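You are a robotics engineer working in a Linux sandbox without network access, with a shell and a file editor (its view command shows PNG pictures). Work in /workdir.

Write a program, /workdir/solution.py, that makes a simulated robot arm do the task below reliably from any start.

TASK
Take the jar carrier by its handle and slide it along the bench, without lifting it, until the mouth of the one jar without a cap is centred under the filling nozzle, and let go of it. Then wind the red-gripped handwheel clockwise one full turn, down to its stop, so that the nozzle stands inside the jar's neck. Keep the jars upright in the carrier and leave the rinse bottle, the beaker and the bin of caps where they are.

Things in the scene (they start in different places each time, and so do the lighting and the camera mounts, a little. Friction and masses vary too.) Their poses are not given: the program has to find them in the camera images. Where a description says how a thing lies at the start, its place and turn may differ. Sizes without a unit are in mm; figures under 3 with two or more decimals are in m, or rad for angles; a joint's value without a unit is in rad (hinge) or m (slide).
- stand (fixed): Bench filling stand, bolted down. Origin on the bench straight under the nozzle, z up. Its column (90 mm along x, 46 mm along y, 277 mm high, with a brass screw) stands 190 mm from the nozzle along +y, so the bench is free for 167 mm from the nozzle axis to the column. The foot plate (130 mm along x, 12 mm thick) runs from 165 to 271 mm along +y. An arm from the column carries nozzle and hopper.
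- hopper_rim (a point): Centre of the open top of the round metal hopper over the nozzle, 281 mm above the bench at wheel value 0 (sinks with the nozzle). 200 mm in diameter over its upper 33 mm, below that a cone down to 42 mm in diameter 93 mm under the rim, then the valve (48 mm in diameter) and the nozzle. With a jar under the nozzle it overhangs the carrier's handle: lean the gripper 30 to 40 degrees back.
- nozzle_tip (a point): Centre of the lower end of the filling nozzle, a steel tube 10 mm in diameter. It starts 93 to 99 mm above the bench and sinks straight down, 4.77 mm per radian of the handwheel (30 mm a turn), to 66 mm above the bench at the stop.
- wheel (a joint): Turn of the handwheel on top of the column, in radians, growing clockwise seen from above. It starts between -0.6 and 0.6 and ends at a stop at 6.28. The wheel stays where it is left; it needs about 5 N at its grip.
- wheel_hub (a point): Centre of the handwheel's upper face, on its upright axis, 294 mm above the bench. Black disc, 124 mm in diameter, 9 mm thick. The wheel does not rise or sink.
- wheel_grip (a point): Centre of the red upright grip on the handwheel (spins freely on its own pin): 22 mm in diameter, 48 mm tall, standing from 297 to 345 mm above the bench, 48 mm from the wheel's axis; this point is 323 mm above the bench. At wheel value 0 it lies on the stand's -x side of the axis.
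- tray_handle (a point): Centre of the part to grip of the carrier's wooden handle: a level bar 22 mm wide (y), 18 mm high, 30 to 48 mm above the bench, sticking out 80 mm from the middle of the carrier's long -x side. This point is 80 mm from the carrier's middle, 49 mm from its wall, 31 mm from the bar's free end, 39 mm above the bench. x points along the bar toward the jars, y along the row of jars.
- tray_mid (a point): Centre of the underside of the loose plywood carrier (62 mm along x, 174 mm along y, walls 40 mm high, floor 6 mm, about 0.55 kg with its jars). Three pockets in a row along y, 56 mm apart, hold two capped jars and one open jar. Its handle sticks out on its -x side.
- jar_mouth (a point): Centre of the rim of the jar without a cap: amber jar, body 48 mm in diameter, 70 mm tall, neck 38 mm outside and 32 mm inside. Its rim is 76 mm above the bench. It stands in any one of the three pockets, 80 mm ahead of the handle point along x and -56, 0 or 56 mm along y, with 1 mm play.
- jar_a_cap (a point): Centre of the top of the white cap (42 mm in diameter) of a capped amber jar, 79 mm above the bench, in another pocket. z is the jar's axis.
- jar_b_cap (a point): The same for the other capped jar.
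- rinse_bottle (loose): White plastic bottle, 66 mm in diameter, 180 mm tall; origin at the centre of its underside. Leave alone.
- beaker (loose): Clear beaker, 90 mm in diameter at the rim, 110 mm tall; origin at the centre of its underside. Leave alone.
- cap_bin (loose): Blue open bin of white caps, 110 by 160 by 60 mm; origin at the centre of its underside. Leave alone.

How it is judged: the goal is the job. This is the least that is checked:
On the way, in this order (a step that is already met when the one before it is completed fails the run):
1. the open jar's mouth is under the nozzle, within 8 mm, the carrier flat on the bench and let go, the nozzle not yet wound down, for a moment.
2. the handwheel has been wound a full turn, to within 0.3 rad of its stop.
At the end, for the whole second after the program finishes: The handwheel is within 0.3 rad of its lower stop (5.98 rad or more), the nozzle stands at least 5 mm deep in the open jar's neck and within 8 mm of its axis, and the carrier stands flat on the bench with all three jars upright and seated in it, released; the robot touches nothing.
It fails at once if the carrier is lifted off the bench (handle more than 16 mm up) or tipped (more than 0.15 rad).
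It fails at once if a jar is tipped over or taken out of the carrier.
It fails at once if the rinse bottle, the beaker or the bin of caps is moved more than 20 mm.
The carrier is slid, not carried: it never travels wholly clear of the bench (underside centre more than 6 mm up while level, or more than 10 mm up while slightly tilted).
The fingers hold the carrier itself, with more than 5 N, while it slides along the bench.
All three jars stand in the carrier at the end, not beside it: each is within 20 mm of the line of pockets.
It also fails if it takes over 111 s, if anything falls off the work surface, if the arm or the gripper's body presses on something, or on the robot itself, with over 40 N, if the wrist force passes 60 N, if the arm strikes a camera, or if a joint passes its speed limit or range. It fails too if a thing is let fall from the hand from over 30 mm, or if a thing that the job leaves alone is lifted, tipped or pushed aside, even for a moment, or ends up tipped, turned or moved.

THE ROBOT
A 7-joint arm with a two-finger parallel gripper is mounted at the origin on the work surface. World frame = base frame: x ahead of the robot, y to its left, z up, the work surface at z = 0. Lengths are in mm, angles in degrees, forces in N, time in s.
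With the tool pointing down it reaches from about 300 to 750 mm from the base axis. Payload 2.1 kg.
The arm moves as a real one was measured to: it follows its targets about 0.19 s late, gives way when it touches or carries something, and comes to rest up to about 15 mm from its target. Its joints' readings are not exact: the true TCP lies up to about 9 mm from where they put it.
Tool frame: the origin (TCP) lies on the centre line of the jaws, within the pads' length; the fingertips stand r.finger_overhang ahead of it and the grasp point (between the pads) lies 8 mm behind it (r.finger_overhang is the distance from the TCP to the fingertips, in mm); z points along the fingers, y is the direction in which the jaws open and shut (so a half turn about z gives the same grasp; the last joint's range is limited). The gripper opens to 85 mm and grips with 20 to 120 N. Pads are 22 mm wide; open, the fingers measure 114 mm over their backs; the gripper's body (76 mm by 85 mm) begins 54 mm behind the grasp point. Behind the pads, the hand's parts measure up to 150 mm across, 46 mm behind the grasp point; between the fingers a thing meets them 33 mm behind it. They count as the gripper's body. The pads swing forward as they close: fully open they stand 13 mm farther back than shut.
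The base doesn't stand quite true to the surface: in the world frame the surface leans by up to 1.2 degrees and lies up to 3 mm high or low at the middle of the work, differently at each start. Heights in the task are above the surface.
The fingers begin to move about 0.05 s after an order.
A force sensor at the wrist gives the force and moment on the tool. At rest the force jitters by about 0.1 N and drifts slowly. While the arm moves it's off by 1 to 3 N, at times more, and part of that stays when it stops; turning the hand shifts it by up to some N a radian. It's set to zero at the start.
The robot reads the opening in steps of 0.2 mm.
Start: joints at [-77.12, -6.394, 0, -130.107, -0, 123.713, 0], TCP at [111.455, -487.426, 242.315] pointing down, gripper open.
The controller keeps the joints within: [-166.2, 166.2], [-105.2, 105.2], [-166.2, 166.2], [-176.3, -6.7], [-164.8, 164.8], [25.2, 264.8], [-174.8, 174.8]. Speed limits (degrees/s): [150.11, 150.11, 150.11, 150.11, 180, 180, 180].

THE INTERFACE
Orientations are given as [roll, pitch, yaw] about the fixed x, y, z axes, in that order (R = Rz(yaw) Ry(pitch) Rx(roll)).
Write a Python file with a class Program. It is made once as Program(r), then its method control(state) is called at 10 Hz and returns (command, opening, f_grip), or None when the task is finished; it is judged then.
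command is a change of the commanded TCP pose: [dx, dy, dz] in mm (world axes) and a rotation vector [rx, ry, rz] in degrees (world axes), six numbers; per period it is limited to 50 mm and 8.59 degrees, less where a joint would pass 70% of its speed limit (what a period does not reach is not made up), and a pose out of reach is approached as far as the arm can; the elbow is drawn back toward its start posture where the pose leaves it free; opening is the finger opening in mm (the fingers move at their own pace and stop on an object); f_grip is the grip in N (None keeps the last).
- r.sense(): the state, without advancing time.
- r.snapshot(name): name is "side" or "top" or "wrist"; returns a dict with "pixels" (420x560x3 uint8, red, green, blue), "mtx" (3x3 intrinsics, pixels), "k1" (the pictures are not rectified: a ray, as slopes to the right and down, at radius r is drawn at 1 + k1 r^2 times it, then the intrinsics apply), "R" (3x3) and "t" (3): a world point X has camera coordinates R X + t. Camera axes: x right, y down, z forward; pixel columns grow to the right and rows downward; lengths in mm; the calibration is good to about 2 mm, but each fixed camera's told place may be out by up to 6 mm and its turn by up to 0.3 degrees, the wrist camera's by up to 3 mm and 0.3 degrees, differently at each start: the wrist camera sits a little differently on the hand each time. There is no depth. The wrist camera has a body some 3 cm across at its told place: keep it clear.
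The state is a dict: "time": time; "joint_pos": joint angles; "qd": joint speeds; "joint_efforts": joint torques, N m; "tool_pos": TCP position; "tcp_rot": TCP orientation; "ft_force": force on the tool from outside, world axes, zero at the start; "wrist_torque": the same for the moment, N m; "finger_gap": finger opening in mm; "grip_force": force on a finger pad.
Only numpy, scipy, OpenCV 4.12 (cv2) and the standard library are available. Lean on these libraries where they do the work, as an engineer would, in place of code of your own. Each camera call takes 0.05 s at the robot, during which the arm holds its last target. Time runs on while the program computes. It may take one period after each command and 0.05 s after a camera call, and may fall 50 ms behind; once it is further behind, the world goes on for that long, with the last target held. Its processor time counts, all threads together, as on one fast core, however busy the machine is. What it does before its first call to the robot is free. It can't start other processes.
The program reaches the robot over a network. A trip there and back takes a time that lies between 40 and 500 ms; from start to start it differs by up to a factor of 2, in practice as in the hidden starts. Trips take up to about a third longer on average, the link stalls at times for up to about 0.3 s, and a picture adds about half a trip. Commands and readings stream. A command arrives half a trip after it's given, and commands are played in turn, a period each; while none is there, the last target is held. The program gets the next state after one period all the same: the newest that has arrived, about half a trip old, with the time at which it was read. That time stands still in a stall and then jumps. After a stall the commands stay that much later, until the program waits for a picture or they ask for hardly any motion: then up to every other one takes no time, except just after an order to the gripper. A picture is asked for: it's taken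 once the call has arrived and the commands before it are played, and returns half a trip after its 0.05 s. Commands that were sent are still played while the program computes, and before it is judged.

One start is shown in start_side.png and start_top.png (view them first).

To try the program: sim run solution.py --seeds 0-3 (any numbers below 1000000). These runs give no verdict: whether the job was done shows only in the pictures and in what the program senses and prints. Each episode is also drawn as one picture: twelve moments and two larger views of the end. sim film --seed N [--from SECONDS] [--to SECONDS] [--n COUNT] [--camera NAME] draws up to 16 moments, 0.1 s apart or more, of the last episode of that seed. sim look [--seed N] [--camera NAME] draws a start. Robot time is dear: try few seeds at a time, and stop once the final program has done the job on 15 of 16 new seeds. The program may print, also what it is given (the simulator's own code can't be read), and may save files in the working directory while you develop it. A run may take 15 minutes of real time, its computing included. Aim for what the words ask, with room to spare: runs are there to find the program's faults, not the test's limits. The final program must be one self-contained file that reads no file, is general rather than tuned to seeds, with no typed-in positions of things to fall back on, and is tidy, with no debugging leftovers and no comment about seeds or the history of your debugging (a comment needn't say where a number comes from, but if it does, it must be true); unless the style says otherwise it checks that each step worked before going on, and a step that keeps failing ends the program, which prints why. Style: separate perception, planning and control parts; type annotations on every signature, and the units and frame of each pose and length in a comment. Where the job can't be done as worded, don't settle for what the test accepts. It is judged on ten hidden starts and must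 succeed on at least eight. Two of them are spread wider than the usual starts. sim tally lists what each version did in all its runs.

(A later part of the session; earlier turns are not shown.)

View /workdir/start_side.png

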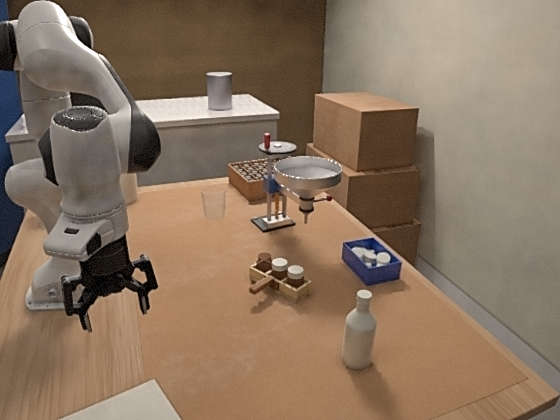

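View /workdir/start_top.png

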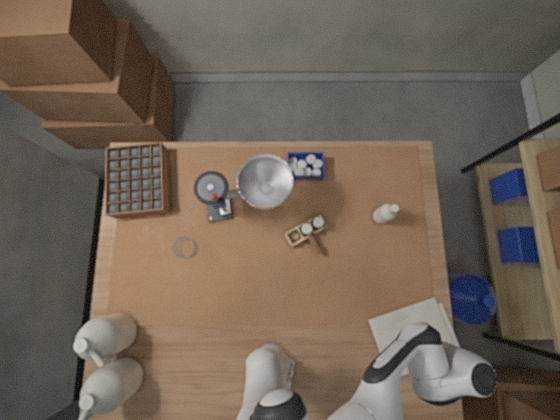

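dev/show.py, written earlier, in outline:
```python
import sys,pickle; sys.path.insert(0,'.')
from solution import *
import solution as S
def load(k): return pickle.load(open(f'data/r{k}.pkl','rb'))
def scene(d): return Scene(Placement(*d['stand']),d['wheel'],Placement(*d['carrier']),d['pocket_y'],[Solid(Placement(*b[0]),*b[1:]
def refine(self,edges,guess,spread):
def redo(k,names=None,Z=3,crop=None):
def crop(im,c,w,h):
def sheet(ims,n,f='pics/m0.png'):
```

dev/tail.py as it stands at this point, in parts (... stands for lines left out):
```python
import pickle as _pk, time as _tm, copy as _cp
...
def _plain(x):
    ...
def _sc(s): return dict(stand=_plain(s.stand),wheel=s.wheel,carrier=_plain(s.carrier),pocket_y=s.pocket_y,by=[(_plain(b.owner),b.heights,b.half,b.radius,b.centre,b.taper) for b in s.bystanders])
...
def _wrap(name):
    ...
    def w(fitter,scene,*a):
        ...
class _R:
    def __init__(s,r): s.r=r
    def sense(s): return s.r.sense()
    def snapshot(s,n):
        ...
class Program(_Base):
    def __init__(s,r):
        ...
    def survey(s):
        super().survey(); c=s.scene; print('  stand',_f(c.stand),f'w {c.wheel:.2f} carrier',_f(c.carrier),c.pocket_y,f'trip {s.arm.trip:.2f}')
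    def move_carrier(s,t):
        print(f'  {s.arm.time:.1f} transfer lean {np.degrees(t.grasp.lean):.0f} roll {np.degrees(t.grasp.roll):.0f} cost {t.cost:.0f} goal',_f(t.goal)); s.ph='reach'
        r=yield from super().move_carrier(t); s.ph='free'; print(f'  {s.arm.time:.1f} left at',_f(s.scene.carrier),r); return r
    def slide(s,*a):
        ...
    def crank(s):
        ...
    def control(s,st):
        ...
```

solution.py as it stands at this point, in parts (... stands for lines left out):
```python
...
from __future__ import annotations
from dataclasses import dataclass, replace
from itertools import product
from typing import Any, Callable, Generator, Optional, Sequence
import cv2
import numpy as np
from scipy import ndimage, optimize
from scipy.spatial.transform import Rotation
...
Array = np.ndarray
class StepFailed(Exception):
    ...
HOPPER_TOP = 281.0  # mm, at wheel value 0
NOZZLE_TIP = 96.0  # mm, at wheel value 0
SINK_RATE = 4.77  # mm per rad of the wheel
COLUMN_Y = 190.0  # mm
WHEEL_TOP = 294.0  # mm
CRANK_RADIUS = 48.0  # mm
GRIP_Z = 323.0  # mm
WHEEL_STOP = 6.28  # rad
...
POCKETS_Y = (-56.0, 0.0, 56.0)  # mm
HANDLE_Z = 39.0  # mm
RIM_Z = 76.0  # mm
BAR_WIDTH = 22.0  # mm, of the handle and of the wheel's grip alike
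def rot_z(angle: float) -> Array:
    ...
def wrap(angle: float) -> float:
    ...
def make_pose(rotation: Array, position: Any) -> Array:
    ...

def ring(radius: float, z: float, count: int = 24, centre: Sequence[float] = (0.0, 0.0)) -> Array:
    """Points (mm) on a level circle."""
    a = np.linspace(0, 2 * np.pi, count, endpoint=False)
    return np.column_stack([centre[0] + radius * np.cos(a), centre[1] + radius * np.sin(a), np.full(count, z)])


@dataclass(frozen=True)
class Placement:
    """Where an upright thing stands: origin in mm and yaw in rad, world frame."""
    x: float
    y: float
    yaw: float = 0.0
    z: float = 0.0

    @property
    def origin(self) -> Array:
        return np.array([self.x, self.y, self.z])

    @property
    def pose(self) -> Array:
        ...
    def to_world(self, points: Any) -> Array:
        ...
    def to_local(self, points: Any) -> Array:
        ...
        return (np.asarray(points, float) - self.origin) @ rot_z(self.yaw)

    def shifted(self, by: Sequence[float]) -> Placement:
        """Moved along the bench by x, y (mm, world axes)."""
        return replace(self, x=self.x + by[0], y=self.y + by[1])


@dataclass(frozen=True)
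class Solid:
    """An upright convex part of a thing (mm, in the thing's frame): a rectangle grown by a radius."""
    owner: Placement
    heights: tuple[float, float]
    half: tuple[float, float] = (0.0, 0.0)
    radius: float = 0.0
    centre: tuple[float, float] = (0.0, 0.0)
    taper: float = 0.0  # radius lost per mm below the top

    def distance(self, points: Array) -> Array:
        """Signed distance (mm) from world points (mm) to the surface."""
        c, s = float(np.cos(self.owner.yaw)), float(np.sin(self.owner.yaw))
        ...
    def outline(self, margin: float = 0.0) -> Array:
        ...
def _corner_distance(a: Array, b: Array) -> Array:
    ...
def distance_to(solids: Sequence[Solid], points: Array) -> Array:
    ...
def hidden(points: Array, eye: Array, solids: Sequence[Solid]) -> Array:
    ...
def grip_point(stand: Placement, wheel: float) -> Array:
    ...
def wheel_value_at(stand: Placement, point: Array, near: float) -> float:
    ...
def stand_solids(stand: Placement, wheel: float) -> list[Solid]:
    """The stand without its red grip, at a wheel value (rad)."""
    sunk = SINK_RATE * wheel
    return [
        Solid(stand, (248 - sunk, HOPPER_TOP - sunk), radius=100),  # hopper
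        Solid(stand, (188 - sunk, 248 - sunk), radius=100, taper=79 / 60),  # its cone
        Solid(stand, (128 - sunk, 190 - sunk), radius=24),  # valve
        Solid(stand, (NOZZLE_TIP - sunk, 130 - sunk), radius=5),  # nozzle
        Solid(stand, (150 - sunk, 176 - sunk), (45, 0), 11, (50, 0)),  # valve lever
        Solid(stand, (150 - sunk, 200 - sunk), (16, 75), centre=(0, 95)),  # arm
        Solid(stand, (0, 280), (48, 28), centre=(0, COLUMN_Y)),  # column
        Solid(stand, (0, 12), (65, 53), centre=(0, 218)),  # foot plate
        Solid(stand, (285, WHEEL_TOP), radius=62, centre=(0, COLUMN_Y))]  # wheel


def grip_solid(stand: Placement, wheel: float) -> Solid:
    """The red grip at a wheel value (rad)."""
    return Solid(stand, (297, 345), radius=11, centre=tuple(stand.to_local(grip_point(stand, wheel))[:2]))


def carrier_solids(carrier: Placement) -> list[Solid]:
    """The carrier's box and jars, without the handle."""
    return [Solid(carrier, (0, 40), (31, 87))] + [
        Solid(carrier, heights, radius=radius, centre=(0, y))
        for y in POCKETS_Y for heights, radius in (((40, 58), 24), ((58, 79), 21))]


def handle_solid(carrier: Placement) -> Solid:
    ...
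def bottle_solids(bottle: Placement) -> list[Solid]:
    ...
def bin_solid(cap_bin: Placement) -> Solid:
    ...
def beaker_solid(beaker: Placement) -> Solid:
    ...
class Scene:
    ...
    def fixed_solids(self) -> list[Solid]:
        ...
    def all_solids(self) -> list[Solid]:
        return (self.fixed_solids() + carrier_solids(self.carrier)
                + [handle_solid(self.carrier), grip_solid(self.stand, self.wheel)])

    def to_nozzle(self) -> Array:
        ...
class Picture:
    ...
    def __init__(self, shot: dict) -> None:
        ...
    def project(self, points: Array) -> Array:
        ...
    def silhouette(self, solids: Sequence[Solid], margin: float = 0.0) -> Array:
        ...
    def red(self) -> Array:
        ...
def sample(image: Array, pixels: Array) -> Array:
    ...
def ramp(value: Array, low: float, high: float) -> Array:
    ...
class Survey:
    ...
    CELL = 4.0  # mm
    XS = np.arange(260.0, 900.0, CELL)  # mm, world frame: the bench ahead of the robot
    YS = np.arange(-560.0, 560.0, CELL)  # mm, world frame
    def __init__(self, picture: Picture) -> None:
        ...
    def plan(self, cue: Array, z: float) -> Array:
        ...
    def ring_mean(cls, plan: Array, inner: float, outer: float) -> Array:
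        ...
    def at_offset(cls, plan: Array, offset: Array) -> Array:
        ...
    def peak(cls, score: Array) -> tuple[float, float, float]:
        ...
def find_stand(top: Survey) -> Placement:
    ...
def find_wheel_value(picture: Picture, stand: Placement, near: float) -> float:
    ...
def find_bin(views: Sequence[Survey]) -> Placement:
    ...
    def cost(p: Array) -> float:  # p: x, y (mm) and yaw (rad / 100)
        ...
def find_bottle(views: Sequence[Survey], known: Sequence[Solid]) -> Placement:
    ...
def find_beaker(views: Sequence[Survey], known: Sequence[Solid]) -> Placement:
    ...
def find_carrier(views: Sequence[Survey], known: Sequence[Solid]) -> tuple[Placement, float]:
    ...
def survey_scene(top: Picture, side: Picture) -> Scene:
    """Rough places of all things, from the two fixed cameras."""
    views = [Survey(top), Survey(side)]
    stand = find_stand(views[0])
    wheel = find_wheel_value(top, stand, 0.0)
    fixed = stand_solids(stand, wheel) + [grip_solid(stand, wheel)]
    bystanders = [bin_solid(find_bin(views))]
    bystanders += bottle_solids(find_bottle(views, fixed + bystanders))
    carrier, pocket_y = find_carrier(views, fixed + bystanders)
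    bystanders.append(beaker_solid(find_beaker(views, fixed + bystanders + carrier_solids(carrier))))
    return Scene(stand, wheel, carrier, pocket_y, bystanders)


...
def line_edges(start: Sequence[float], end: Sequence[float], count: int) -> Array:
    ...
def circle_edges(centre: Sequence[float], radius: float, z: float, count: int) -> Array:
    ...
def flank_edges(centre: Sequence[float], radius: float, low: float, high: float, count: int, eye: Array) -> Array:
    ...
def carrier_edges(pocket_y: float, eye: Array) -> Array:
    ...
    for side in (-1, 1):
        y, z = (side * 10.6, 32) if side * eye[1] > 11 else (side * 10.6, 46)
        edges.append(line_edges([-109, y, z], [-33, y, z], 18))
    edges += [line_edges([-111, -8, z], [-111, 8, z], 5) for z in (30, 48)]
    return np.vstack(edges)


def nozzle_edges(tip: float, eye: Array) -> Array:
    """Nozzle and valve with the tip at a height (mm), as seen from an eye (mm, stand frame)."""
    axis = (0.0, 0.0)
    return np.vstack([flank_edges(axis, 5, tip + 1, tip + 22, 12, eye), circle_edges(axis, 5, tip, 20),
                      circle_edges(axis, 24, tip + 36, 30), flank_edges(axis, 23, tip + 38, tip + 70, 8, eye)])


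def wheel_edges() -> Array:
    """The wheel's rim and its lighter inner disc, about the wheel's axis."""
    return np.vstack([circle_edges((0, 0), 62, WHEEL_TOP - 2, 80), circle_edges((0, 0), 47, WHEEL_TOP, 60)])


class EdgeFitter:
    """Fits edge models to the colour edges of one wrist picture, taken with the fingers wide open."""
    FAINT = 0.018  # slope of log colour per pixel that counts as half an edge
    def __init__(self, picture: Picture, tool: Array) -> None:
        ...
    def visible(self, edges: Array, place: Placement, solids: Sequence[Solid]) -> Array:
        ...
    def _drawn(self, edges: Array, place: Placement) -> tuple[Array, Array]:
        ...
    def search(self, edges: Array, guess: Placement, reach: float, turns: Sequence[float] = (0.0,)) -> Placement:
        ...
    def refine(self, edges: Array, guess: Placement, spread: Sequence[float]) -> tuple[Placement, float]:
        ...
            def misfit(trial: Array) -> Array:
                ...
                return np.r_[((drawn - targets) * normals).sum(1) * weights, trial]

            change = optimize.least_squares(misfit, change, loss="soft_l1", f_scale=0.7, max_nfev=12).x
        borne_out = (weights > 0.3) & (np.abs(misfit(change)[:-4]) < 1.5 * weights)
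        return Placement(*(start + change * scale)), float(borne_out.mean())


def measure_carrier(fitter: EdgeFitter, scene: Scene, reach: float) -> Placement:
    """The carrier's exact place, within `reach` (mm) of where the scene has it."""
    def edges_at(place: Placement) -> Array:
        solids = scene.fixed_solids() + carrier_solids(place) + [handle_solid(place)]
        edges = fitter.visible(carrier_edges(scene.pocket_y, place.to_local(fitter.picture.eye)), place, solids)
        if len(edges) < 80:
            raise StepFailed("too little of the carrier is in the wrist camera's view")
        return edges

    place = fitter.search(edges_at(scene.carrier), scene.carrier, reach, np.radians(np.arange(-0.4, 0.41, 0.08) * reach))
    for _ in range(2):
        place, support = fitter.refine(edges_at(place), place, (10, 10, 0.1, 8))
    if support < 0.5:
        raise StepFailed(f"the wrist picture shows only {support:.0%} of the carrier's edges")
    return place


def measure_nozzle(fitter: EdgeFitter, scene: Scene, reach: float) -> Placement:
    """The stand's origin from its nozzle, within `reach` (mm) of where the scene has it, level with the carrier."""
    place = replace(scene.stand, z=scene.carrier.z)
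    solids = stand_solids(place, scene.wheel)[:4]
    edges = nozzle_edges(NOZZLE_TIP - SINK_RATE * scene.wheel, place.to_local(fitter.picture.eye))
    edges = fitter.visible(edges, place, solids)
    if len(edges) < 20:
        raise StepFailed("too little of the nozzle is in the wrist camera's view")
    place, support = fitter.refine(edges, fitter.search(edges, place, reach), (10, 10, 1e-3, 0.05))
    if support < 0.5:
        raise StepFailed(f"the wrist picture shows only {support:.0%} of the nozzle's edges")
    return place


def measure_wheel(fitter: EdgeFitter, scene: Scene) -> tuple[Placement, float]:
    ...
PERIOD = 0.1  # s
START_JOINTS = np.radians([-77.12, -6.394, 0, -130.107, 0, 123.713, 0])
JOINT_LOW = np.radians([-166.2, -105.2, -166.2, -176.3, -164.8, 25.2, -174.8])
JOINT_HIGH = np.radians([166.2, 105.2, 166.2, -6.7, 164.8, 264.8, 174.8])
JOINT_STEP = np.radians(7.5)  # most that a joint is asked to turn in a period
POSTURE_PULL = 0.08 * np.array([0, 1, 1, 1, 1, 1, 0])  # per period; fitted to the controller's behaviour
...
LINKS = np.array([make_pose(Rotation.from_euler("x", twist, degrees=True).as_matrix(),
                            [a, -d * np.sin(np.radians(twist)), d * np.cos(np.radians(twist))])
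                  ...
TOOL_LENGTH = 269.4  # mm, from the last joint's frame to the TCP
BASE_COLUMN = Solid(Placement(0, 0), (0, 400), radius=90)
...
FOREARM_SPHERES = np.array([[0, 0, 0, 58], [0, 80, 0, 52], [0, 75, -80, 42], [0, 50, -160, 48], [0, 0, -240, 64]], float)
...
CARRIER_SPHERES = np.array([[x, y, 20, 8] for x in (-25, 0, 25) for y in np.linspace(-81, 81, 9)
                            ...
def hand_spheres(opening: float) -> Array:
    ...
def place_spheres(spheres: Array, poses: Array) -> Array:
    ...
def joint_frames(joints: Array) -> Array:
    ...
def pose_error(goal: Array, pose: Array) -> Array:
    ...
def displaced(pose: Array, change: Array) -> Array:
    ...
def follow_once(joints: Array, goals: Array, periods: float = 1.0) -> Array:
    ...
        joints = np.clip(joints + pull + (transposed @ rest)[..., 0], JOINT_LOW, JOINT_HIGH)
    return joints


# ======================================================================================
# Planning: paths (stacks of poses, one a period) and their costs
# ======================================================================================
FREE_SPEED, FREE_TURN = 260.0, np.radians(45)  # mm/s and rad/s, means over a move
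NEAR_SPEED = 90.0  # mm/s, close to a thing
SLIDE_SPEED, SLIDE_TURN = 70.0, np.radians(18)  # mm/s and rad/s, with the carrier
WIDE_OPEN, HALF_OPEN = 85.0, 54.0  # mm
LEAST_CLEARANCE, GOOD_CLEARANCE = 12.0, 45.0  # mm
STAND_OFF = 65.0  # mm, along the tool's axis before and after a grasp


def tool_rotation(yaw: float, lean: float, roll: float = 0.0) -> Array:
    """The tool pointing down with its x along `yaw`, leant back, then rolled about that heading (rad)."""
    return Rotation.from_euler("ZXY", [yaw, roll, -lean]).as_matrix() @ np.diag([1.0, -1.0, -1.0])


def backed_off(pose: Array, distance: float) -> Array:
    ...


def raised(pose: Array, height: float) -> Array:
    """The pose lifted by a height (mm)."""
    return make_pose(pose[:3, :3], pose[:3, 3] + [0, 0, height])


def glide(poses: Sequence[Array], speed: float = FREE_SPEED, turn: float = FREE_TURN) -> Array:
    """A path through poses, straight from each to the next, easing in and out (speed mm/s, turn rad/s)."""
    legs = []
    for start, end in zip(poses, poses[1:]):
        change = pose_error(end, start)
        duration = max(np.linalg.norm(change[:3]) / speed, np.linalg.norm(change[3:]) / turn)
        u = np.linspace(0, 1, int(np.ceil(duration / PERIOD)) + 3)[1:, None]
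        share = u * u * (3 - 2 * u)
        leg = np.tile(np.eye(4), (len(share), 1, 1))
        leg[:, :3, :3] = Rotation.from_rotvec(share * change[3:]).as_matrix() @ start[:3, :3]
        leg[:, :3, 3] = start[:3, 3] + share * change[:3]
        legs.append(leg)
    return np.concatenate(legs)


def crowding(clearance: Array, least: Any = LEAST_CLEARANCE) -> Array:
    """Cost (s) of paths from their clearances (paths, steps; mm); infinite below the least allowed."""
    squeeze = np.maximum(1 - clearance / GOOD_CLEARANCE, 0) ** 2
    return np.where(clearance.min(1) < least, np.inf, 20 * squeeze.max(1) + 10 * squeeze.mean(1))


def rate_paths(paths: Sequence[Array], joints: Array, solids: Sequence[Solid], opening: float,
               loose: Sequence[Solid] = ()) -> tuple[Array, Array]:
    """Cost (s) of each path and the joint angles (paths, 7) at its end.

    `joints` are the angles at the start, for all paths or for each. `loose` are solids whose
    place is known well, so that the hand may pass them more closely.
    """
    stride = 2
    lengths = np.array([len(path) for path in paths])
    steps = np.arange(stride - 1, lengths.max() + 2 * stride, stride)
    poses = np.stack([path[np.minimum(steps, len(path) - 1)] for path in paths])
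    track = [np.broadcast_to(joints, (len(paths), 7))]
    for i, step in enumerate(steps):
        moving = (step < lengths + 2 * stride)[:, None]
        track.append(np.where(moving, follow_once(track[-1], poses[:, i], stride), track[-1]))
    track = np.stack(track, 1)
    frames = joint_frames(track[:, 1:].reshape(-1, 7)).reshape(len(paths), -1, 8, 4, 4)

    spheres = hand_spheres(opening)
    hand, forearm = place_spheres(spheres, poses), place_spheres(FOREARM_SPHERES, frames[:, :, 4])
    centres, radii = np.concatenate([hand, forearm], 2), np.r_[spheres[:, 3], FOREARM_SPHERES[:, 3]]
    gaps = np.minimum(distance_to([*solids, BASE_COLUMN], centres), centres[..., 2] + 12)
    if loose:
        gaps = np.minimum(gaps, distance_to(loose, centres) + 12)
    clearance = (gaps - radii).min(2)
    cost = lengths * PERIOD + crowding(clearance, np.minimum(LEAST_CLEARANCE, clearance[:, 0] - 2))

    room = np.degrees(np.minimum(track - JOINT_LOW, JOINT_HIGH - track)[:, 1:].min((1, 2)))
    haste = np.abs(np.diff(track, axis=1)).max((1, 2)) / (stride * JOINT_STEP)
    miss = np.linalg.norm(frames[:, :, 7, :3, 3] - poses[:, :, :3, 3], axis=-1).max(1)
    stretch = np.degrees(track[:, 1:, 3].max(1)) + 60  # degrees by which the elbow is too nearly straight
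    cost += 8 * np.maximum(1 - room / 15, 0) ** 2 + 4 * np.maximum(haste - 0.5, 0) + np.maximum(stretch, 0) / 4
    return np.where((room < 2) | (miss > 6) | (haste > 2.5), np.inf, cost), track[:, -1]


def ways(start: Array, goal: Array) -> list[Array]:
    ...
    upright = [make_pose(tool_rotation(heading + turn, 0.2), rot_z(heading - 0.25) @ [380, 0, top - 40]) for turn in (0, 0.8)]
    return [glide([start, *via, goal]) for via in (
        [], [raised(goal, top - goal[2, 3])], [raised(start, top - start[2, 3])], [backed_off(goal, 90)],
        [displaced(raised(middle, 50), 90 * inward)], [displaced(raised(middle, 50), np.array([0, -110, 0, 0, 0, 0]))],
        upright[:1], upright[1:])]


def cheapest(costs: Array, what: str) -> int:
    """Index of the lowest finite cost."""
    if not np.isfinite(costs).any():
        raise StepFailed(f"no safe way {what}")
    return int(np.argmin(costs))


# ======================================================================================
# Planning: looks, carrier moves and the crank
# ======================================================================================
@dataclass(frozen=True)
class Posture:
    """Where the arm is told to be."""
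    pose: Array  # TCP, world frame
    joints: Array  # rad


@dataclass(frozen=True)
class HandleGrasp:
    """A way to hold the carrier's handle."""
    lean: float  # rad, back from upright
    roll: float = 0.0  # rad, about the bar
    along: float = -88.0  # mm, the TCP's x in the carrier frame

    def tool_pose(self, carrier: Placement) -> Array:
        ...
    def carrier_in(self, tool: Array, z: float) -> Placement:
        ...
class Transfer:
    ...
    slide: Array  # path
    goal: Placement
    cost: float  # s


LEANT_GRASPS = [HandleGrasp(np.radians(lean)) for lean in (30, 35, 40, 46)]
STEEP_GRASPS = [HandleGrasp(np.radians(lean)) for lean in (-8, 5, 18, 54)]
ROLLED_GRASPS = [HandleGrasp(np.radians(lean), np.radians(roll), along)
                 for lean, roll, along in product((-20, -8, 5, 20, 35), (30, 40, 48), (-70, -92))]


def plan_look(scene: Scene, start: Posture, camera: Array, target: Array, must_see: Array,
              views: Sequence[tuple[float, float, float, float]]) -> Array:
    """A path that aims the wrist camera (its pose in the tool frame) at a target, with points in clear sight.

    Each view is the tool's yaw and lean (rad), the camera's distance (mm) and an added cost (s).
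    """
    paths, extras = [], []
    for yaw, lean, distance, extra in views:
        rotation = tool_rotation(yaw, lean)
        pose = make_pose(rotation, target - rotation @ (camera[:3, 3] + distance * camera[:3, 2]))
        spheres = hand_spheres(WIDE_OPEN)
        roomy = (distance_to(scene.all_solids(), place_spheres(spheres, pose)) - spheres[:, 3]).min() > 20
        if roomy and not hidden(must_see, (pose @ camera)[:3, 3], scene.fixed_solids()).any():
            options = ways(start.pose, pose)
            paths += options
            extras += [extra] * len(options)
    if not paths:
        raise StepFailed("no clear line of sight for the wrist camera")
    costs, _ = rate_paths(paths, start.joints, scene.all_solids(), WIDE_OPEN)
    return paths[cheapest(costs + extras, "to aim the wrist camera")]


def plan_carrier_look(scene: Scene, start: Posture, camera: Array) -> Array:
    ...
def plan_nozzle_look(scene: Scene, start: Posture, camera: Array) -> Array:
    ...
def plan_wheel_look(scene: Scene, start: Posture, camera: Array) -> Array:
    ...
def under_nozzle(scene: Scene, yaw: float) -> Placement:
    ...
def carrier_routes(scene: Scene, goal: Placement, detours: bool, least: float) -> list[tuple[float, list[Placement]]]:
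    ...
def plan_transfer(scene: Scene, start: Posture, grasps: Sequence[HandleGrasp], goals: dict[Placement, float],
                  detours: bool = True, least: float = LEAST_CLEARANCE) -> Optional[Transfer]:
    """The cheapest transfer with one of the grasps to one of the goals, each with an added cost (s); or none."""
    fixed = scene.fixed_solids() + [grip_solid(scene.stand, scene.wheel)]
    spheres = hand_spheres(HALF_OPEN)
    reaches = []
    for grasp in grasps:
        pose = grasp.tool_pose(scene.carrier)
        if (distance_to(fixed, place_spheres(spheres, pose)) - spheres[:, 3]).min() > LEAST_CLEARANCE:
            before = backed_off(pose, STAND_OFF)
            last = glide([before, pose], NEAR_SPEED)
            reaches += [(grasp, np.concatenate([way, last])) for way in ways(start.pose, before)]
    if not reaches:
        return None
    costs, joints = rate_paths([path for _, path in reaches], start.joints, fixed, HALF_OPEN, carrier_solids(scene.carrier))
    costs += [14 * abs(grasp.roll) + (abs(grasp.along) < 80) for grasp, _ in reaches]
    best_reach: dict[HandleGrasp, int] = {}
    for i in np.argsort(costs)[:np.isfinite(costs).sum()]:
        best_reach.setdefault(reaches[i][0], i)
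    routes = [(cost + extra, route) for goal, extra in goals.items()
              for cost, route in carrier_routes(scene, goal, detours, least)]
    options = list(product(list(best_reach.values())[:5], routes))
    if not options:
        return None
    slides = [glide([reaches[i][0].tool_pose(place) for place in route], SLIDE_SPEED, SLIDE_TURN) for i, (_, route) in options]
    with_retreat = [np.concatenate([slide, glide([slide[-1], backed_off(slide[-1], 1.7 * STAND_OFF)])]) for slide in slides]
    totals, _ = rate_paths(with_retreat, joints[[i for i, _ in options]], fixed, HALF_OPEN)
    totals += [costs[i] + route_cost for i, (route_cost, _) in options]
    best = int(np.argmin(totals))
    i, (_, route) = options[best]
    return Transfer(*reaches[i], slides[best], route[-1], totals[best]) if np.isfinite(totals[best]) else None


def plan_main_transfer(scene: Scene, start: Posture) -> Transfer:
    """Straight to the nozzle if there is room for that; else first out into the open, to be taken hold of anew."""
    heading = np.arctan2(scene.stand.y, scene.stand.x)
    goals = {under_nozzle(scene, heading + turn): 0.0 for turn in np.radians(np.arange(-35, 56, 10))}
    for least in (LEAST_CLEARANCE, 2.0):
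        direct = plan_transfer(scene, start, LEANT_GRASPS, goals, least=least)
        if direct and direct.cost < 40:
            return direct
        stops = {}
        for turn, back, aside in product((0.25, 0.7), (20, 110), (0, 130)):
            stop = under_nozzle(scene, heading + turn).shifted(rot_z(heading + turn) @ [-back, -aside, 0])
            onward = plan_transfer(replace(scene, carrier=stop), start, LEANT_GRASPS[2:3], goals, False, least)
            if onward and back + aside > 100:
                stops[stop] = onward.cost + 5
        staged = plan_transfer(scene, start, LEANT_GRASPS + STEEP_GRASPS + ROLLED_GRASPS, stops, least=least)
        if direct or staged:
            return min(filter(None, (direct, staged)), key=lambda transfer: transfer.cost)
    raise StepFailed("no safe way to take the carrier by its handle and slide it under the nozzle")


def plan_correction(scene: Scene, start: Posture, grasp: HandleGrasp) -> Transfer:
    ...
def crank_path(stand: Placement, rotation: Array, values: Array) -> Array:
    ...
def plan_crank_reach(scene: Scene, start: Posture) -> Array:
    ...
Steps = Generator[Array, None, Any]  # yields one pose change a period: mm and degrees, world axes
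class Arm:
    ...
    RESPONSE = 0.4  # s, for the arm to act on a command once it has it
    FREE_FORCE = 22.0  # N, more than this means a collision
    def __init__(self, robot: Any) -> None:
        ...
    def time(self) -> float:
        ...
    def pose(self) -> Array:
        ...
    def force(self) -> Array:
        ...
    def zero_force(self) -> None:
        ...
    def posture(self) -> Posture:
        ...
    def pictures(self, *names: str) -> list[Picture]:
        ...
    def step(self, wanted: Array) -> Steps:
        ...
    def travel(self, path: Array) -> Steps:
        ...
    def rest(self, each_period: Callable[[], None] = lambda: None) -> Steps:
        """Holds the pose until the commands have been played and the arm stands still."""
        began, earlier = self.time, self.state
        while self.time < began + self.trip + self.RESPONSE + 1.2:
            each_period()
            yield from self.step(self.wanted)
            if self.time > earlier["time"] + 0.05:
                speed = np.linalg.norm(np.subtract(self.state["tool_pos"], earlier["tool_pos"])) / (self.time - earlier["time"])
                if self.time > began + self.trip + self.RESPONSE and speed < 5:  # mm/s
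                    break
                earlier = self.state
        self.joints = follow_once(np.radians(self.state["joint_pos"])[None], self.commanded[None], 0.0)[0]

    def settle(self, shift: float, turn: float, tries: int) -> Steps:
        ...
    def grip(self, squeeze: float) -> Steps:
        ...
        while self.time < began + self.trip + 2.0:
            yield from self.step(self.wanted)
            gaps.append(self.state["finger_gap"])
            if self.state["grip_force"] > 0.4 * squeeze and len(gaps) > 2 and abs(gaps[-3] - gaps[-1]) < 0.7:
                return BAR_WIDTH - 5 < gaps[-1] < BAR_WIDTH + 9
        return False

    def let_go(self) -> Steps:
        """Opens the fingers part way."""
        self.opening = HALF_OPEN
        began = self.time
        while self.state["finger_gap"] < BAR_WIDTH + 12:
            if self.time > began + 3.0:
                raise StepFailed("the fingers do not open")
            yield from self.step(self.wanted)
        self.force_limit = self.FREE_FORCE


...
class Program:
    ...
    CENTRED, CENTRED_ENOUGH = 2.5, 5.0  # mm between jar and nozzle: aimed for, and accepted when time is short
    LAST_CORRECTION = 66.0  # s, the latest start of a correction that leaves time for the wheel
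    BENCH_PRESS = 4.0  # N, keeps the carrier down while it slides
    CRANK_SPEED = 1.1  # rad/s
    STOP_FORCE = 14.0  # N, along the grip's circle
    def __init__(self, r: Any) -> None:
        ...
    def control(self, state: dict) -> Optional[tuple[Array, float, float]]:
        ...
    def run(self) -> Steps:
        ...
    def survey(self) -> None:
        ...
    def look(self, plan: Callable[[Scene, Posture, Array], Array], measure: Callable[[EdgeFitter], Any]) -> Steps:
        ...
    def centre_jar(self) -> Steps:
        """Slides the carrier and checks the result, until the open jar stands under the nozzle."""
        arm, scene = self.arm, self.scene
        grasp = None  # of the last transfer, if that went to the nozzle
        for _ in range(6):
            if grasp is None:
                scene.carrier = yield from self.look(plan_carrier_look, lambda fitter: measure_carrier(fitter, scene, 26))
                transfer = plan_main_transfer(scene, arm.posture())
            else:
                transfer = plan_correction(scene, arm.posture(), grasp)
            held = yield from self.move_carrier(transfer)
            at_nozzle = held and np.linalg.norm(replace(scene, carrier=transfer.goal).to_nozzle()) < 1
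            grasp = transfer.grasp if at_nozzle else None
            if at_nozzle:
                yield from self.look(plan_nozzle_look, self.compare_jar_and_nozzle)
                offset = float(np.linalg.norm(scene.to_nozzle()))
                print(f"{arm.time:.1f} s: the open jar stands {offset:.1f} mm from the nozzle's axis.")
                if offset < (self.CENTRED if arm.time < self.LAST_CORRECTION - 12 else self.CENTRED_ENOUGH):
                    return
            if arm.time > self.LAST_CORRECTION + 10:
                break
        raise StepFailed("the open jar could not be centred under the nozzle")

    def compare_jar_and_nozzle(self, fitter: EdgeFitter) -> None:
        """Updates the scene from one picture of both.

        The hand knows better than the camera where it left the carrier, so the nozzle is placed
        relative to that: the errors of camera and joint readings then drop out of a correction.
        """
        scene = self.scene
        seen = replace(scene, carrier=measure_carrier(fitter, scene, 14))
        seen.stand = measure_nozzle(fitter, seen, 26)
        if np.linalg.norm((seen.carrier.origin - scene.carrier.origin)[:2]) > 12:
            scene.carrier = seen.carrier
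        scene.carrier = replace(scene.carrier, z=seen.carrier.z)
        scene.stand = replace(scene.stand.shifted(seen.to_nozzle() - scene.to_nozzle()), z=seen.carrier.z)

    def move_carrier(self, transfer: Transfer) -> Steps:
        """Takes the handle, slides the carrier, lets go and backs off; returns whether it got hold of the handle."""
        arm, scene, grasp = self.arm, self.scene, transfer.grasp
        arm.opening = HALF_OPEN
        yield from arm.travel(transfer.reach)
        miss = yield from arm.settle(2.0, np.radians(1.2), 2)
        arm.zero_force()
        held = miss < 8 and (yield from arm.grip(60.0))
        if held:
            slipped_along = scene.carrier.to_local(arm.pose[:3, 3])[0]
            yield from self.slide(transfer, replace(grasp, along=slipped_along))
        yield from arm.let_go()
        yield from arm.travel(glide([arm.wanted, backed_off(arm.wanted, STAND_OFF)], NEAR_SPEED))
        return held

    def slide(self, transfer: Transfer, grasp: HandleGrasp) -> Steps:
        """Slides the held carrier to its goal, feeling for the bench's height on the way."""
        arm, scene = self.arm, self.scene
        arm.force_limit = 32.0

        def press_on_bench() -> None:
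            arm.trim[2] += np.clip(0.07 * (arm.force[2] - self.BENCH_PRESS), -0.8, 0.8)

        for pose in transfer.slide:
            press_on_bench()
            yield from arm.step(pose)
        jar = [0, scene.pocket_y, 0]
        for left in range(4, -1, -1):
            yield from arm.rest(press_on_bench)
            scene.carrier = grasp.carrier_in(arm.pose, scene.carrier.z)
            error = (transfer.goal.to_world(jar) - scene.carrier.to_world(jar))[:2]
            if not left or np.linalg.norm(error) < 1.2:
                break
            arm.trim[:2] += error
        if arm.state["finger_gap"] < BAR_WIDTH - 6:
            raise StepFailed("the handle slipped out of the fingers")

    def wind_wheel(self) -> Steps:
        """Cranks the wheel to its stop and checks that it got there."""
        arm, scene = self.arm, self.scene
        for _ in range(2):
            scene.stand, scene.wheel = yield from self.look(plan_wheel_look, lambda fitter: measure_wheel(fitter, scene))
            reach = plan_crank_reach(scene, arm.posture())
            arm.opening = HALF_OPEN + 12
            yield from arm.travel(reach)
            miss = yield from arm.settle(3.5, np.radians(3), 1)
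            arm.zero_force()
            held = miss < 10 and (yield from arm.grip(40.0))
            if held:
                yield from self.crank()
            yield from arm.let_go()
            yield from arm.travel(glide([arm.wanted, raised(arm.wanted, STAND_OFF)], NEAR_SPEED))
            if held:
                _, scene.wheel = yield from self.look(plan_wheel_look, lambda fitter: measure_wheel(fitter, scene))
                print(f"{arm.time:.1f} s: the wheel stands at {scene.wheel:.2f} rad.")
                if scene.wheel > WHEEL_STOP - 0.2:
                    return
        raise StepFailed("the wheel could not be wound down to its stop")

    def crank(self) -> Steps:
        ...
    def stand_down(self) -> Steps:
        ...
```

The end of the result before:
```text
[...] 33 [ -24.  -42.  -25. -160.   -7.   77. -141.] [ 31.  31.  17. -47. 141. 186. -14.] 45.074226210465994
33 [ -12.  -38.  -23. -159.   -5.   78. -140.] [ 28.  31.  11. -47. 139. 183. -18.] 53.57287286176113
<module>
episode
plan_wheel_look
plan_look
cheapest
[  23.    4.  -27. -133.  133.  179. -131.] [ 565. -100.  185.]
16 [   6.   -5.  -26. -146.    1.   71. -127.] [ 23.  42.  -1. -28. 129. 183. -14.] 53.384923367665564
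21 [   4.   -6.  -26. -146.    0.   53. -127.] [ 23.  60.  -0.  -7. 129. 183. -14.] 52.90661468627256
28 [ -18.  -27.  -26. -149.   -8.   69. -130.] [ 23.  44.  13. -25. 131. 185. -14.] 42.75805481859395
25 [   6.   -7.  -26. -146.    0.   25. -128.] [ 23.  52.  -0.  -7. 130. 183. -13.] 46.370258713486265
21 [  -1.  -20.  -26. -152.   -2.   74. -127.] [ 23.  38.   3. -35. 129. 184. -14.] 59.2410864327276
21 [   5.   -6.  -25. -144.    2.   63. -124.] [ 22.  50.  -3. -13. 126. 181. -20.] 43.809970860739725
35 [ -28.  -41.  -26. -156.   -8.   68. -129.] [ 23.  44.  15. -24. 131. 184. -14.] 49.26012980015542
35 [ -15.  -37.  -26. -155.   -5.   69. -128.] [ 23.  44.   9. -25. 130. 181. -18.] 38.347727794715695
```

```bash
cd /workdir; cat > dev/ed.py <<'E'
class Ed:
    def __init__(s): s.t=open('/workdir/solution.py').read()
    def between(s,a,b,new):
        i=s.t.index(a); j=s.t.index(b,i); s.t=s.t[:i]+new+s.t[j:]
    def rep(s,a,b):
        assert a in s.t,a; s.t=s.t.replace(a,b)
    def save(s): open('/workdir/solution.py','w').write(s.t)
E
cat > dev/b3.py <<'EE'
from ed import Ed
e=Ed()
e.between("        Solid(stand, (128 - sunk","        Solid(stand, (0, 280)",'''        Solid(stand, (143 - sunk, 190 - sunk), radius=24),  # valve
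        Solid(stand, (NOZZLE_TIP - sunk, 143 - sunk), radius=5),  # nozzle
        Solid(stand, (162 - sunk, 172 - sunk), (40, 0), 5, (45, 0)),  # valve lever
        Solid(stand, (156 - sunk, 178 - sunk), radius=11, centre=(88, 0)),  # its knob
        Solid(stand, (148 - sunk, 188 - sunk), (14, 75), centre=(0, 95)),  # arm
''')
e.rep("for y in POCKETS_Y for heights, radius in (((40, 58), 24), ((58, 79), 21))]","""for y in POCKETS_Y for heights, radius in (
            ((40, 58), 24), ((58, RIM_Z), 19) if y == pocket_y else ((58, 79), 21))]""")
e.rep('''def carrier_solids(carrier: Placement) -> list[Solid]:
    """The carrier's box and jars, without the handle."""''','''def carrier_solids(carrier: Placement, pocket_y: float) -> list[Solid]:
    """The carrier's box and jars, without the handle; the open jar is in the pocket at y (mm, carrier frame)."""''')
e.rep("carrier_solids(self.carrier)","carrier_solids(self.carrier, self.pocket_y)")
e.rep("    bystanders.append(beaker_solid(find_beaker(views, fixed + bystanders + carrier_solids(carrier))))","    bystanders.append(beaker_solid(find_beaker(views, fixed + bystanders + carrier_solids(carrier, pocket_y))))")
e.rep("carrier_solids(place)","carrier_solids(place, scene.pocket_y)")
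e.between("def nozzle_edges","def wheel_edges",'''def nozzle_edges(tip: float, eye: Array) -> Array:
    """Nozzle and valve with the tip at a height (mm), as seen from an eye (mm, stand frame)."""
    axis = (0.0, 0.0)
    edges = [flank_edges(axis, 5, tip + 1, tip + 30, 12, eye), circle_edges(axis, 5, tip, 20)]
    for low, high, count in ((47, 55.5, 36), (85, 93, 20)):  # the valve's dark rings, mm above the tip
        edges += [circle_edges(axis, 24, tip + low, count), flank_edges(axis, 24, tip + low, tip + high, 4, eye)]
    return np.vstack(edges + [circle_edges(axis, 24, tip + 55.5, 20)])


''')
e.rep("solids = stand_solids(place, scene.wheel)[:4]","solids = stand_solids(place, scene.wheel)")
e.between("def ways(","def cheapest",'''def swings(start: Posture, goal: Array) -> list[Array]:
    """Paths that turn all joints evenly, one to each wrist posture that reaches the goal pose."""
    wrists = np.radians([[0, 120, 0], [80, 145, -90], [-80, 145, 90], [0, 215, 0]])
    ends = np.hstack([np.tile([np.arctan2(goal[1, 3], goal[0, 3]), 0, 0, -2.3], (len(wrists), 1)), wrists])
    for pose in glide_stack(joint_frames(ends)[:, 7], goal, 14):
        ends = follow_once(ends, pose)
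    paths, taken = [], []
    for end, pose in zip(ends, joint_frames(ends)[:, 7]):
        if np.abs(pose - goal).max() < 0.5 and all(np.abs(end - other).max() > 0.3 for other in taken):
            taken.append(end)
            duration = max(np.abs(end - start.joints).max() / SWING_SPEED,
                           np.linalg.norm(goal[:3, 3] - start.pose[:3, 3]) / FREE_SPEED)
            path = joint_frames(start.joints + easing(duration) * (end - start.joints))[:, 7]
            paths.append(np.concatenate([path, [goal]]))
    return paths


def ways(start: Posture, goal: Array) -> list[Array]:
    """Free paths to a pose: straight, over the top, round the side, and by swinging the joints."""
    middle = raised(displaced(start.pose, pose_error(goal, start.pose) / 2), 50)
    top = max(start.pose[2, 3], goal[2, 3]) + 40
    inward = np.r_[-middle[:2, 3] / np.linalg.norm(middle[:2, 3]), 0, 0, 0, 0]
    return swings(start, goal) + [glide([start.pose, *via, goal]) for via in (
        [], [raised(goal, top - goal[2, 3])], [raised(start.pose, top - start.pose[2, 3])], [backed_off(goal, 90)],
        [displaced(middle, 90 * inward)], [displaced(middle, np.array([0, -110, 0, 0, 0, 0]))])]


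''')
e.rep('''    for pose in glide_stack(joint_frames(ends)[:, 7], goal, 14):
        ends = follow_once(ends, pose)
''','''    for poses in np.stack([blend(pose, goal, easing(1.2)) for pose in joint_frames(ends)[:, 7]], 1):
        ends = follow_once(ends, poses)
''')
e.between("def glide(","def crowding",'''def easing(duration: float) -> Array:
    """Shares (n, 1) of a move done after each period, starting and ending gently; duration in s."""
    u = np.linspace(0, 1, int(np.ceil(duration / PERIOD)) + 3)[1:, None]
    return u * u * (3 - 2 * u)


def blend(start: Array, end: Array, shares: Array) -> Array:
    """Poses at shares (n, 1) of the straight way from one pose to another."""
    change = shares * pose_error(end, start)
    poses = np.tile(np.eye(4), (len(shares), 1, 1))
    poses[:, :3, :3] = Rotation.from_rotvec(change[:, 3:]).as_matrix() @ start[:3, :3]
    poses[:, :3, 3] = start[:3, 3] + change[:, :3]
    return poses


def glide(poses: Sequence[Array], speed: float = FREE_SPEED, turn: float = FREE_TURN) -> Array:
    """A path through poses, straight from each to the next (speed in mm/s, turn in rad/s)."""
    legs = []
    for start, end in zip(poses, poses[1:]):
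        change = pose_error(end, start)
        legs.append(blend(start, end, easing(max(np.linalg.norm(change[:3]) / speed, np.linalg.norm(change[3:]) / turn))))
    return np.concatenate(legs)


''')
e.between("@dataclass(frozen=True)\nclass Posture","@dataclass(frozen=True)\nclass HandleGrasp","")
e.rep('''def tool_rotation(''','''@dataclass(frozen=True)
class Posture:
    """Where the arm is told to be."""
    pose: Array  # TCP, world frame
    joints: Array  # rad


def tool_rotation(''')
e.rep("NEAR_SPEED = 90.0","SWING_SPEED = np.radians(45)  # rad/s, of the fastest joint\nNEAR_SPEED = 90.0")
e.rep("FREE_SPEED, FREE_TURN = 260.0, np.radians(45)","FREE_SPEED, FREE_TURN = 220.0, np.radians(40)")
e.rep("ways(start.pose, ","ways(start, ")
e.rep('''    cost += 8 * np.maximum(1 - room / 15, 0) ** 2 + 4 * np.maximum(haste - 0.5, 0) + np.maximum(stretch, 0) / 4
''','''    # A straight wrist that is turned out of the arm's plane makes the joints race.
    awkward = np.maximum(1 - np.abs(track[..., 5] - np.pi) / 0.3, 0) * np.minimum(np.abs(track[..., 4]), 1)
    cost += 8 * np.maximum(1 - room / 15, 0) ** 2 + 4 * np.maximum(haste - 0.5, 0) + np.maximum(stretch, 0) / 4
    cost += 4 * awkward.max(1) + 8 * awkward[:, -1] + 2 * np.maximum(np.abs(track[:, -1, 4]) - 1.7, 0)
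''')
e.rep('''    along: float = -88.0  # mm, the TCP's x in the carrier frame
''','''    along: float = -88.0  # mm, the TCP's x in the carrier frame
    opening: float = HALF_OPEN  # mm, on the way in and out
''')
e.rep("np.radians(roll), along)\n","np.radians(roll), along, 46.0)\n")
e.rep('''    spheres = hand_spheres(HALF_OPEN)
    reaches = []
    for grasp in grasps:
        pose = grasp.tool_pose(scene.carrier)
''','''    opening = max(grasp.opening for grasp in grasps)
    spheres = hand_spheres(opening)
    reaches = []
    for grasp in grasps:
        pose = grasp.tool_pose(scene.carrier)
''')
e.rep("    costs, joints = rate_paths([path for _, path in reaches], start.joints, fixed, HALF_OPEN, carrier_solids(scene.carrier))","    carrier = carrier_solids(scene.carrier, scene.pocket_y)\n    costs, joints = rate_paths([path for _, path in reaches], start.joints, fixed, opening, carrier)")
e.rep("joints[[i for i, _ in options]], fixed, HALF_OPEN)","joints[[i for i, _ in options]], fixed, opening)")
e.rep("    costs += [14 * abs(grasp.roll) + (abs(grasp.along) < 80) for grasp, _ in reaches]\n","    costs += [4 * abs(grasp.roll) for grasp, _ in reaches]\n")
e.rep('''        staged = plan_transfer(scene, start, LEANT_GRASPS + STEEP_GRASPS + ROLLED_GRASPS, stops, least=least)
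        if direct or staged:
            return min(filter(None, (direct, staged)), key=lambda transfer: transfer.cost)
''','''        staged = plan_transfer(scene, start, LEANT_GRASPS + STEEP_GRASPS, stops, least=least)
        if direct or staged:
            return min(filter(None, (direct, staged)), key=lambda transfer: transfer.cost)
        rolled = plan_transfer(scene, start, ROLLED_GRASPS, stops, least=least)
        if rolled:
            return rolled
''')
e.rep("        arm.opening = HALF_OPEN\n        yield from arm.travel(transfer.reach)","        arm.opening = grasp.opening\n        yield from arm.travel(transfer.reach)")
e.rep('''    def let_go(self) -> Steps:
        """Opens the fingers part way."""
        self.opening = HALF_OPEN
''','''    def let_go(self, opening: float) -> Steps:
        """Opens the fingers to an opening (mm)."""
        self.opening = opening
''')
e.rep("while self.state[\"finger_gap\"] < BAR_WIDTH + 12:","while self.state[\"finger_gap\"] < opening - 8:")
e.rep("        yield from arm.let_go()\n        yield from arm.travel(glide([arm.wanted, backed","        yield from arm.let_go(grasp.opening)\n        yield from arm.travel(glide([arm.wanted, backed")
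e.rep("arm.let_go()","arm.let_go(HALF_OPEN)")
e.rep("speed < 5:  # mm/s","speed < 3:  # mm/s")
e.between("        jar = [0, scene.pocket_y, 0]","        if arm.state[\"finger_gap\"] < BAR","""        jar, earlier = [0, scene.pocket_y, 0], np.full(2, np.inf)
        for left in range(6, -1, -1):
            yield from arm.rest(press_on_bench)
            scene.carrier = grasp.carrier_in(arm.pose, scene.carrier.z)
            error = (transfer.goal.to_world(jar) - scene.carrier.to_world(jar))[:2]
            size = float(np.linalg.norm(error))
            if not left or size < tolerance:
                break
            stuck = np.linalg.norm(error - earlier) < 0.3 * size  # friction has not given way yet
            arm.trim[:2] += error * (1 + 1.5 / size if stuck else 0.7)
            earlier = error
""")
e.rep('''    def slide(self, transfer: Transfer, grasp: HandleGrasp) -> Steps:
        """Slides the held carrier to its goal, feeling for the bench's height on the way."""''','''    def slide(self, transfer: Transfer, grasp: HandleGrasp, tolerance: float) -> Steps:
        """Slides the held carrier to within a tolerance (mm) of its goal, feeling for the bench on the way."""''')
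e.rep("replace(grasp, along=slipped_along))","replace(grasp, along=along), tolerance)")
e.rep("slipped_along =","along =")
e.rep("def move_carrier(self, transfer: Transfer)","def move_carrier(self, transfer: Transfer, tolerance: float)")
e.rep("self.move_carrier(transfer)","self.move_carrier(transfer, 4.0 if grasp is None else 1.2)")
e.save()
EE
(cd dev; python3 b3.py); sed -i 's/def move_carrier(s,t)/def move_carrier(s,t,*a)/; s/super().move_carrier(t)/super().move_carrier(t,*a)/' dev/tail.py
OMP_NUM_THREADS=1 python3 dev/t2.py; python3 -c "
import sys;sys.path.insert(0,'dev')
from show import *
sheet([crop(im,c,900,800) for im,c in redo(0,('measure_carrier','measure_nozzle'))],2)"
```

View /workdir/pics/m0.png

```text
0 lean40 roll0 yaw45 2.7s c10 q56[104. 157.][ 76. 145.] q4 -134 | V2 d312 el28 | wheel 5.0s [  8.  11.   2. -96.  -1. 107. -17.] T=18 cpu=1.2
1 lean40 roll0 yaw56 2.4s c9 q56[ 78. 152.][ 68. 143.] q4 -137 | V2 d312 el28 | wheel 4.9s [  16.  -20.    7. -131.    3.  111.  -42.] T=19 cpu=1.3
2 lean40 roll0 yaw51 3.3s c15 q56[-14. 204.][-13. 172.] q4 -145 | V2 d312 el28 | wheel 5.2s [ -84.  -22.   90. -107.   23.  106.    5.] T=20 cpu=1.2
3 lean40 roll0 yaw23 3.5s c11 q56[108. 150.][108. 157.] q4 -131 | V2 d312 el28 | wheel 5.0s [  12.    7.    3. -102.   -0.  108.   19.] T=20 cpu=1.3
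4 lean40 roll0 yaw45 3.2s c10 q56[ 84. 151.][ 68. 148.] q4 -126 | V2 d312 el28 | wheel 4.6s [  0.  14.   5. -95.   7. 118. -43.] T=19 cpu=1.2
6 lean40 roll0 yaw38 3.0s c10 q56[ 84. 149.][ 95. 152.] q4 -138 | V2 d312 el28 | wheel 4.8s [  20.   -1.    7. -112.    0.  110.  -16.] T=19 cpu=1.3
8 lean40 roll0 yaw57 3.5s c11 q56[116. 154.][ 82. 146.] q4 -139 | V2 d312 el28 | wheel 4.0s [  31.  -29.    3. -147.   15.  140.  -29.] T=19 cpu=1.3
9 lean30 roll0 yaw-8 3.4s c18 q56[  4. 204.][  1. 205.] q4 -155 | V2 d312 el28 | wheel 3.6s [  12.  -19.    5. -140.    2.  144.    1.] T=17 cpu=1.2
12 lean46 roll0 yaw68 5.7s c13 q56[ 96. 142.][ 84. 136.] q4 -155 | V2 d312 el28 | wheel 4.9s [  28.   -9.    7. -120.    1.  111.  -39.] T=22 cpu=1.3
16 FAIL no safe way to take the carrier by its handle and slide it under the nozzle
18 lean46 roll0 yaw39 3.5s c15 q56[148. 157.][ 94. 138.] q4 -147 | V2 d312 el28 | wheel 4.8s [  12.   -7.    7. -118.    1.  111.  -36.] T=22 cpu=1.3
22 lean-20 roll48 yaw23 4.5s c51 q56[23. 93.][-1. 88.] q4 -96 | lean46 roll0 yaw38 2.3s c10 q56[ 79. 134.][ 84. 136.] q4 -153 | V2 d312 el28 | wheel 4.8s [  -1.  -21.    7. -132.    3.  111.  -41.] T=30 cpu=1.8
23 lean40 roll0 yaw11 4.5s c14 q56[ 97. 154.][122. 160.] q4 -127 | V2 d317 el27 | wheel 4.5s [   9.    8.    4. -103.    4.  123.  -21.] T=22 cpu=1.4
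24 lean40 roll0 yaw10 0.4s c7 q56[119. 152.][115. 151.] q4 -148 | V2 d312 el28 | wheel 4.8s [  -1.  -17.    8. -128.    3.  112.   19.] T=16 cpu=1.2
29 lean46 roll0 yaw29 4.8s c26 q56[ -5. 240.][-30. 214.] q4 -142 | V2 d317 el27 | wheel 3.9s [  21.    7.    3. -107.  -22.  130.   56.] T=21 cpu=1.1
30 lean46 roll0 yaw62 5.3s c13 q56[ -6. 230.][-105.  224.] q4 -138 | V2 d312 el28 | wheel 4.0s [ -71.  -44.   70. -117. -121.  246.  133.] T=20 cpu=1.3
31 lean46 roll0 yaw1 5.3s c19 q56[ 75. 135.][149. 157.] q4 -128 | V2 d317 el27 | wheel 4.5s [  10.    4.    4. -109.   -1.  125.    2.] T=24 cpu=1.4
33 lean40 roll0 yaw37 5.0s c23 q56[121. 155.][105. 155.] q4 -130 | V2 d312 el28 | wheel 3.9s [  13.    4.    9. -113.  -16.  138.   34.] T=20 cpu=1.3
35 lean46 roll0 yaw41 2.3s c9 q56[ 86. 136.][ 82. 139.] q4 -141 | V2 d312 el28 | wheel 4.8s [  -2.   -4.    5. -114.    0.  111.  -42.] T=18 cpu=1.3
41 lean5 roll0 yaw19 3.3s c40 q56[  7. 162.][  2. 159.] q4 -138 | lean40 roll0 yaw-1 2.8s c39 q56[135. 158.][137. 165.] q4 -122 | V2 d312 el28 | REPLANNED | FAIL no safe way to aim the wrist camera
42 lean40 roll0 yaw48 4.5s c25 q56[  8. 222.][-107.  222.] q4 -136 | V2 d312 el28 | FAIL no safe way to aim the wrist camera
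46 lean40 roll0 yaw10 1.5s c12 q56[148. 158.][110. 153.] q4 -134 | V2 d312 el28 | wheel 4.9s [   1.    2.    6. -108.   -0.  110.  -17.] T=19 cpu=1.3
47 lean46 roll0 yaw53 2.0s c8 q56[ 93. 149.][ 77. 142.] q4 -129 | V2 d312 el28 | wheel 4.6s [  9.  11.   6. -99.   7. 119. -42.] T=18 cpu=1.2
48 lean54 roll0 yaw32 2.2s c20 q56[ 82. 142.][ 77. 134.] q4 -127 | lean40 roll0 yaw47 1.9s c6 q56[ 68. 145.][ 68. 143.] q4 -139 | V2 d312 el28 | wheel 4.8s [   9.  -22.    8. -133.    3.  111.  -40.] T=24 cpu=2.0
50 lean46 roll0 yaw12 5.4s c17 q56[124. 154.][153. 154.] q4 -138 | V2 d317 el27 | wheel 5.0s [  21.    4.    3. -105.   -0.  109.   19.] T=25 cpu=1.4
54 lean46 roll0 yaw-4 4.4s c14 q56[ 98. 143.][147. 158.] q4 -126 | V2 d317 el27 | wheel 4.6s [   3.   11.    2. -100.   -0.  123.   -1.] T=23 cpu=1.4
61 lean46 roll0 yaw43 3.5s c16 q56[ -8. 238.][-97. 218.] q4 -140 | V2 d312 el28 | wheel 3.8s [ -70.  -40.   62. -125. -127.  242.  131.] T=19 cpu=1.2
65 lean46 roll0 yaw45 4.0s c19 q56[-16. 223.][-89. 208.] q4 -149 | V2 d312 el28 | FAIL no safe way to aim the wrist camera
67 lean46 roll0 yaw31 1.7s c24 q56[-33. 211.][-28. 174.] q4 -150 | V2 d317 el27 | wheel 4.9s [-100.   35.  122. -126.  -30.  104.  -13.] T=22 cpu=1.1
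0 3 measure_carrier sup 0.88 n 239 [ 589.2 -300.7   -2.2   -0.7] 
0 4 measure_carrier sup 0.83 n 247 [572.2 -73.6  43.7  -2.6] 
0 4 measure_nozzle sup 0.90 n 94 [ 610.8 -115.4   -8.    -2.5]
```

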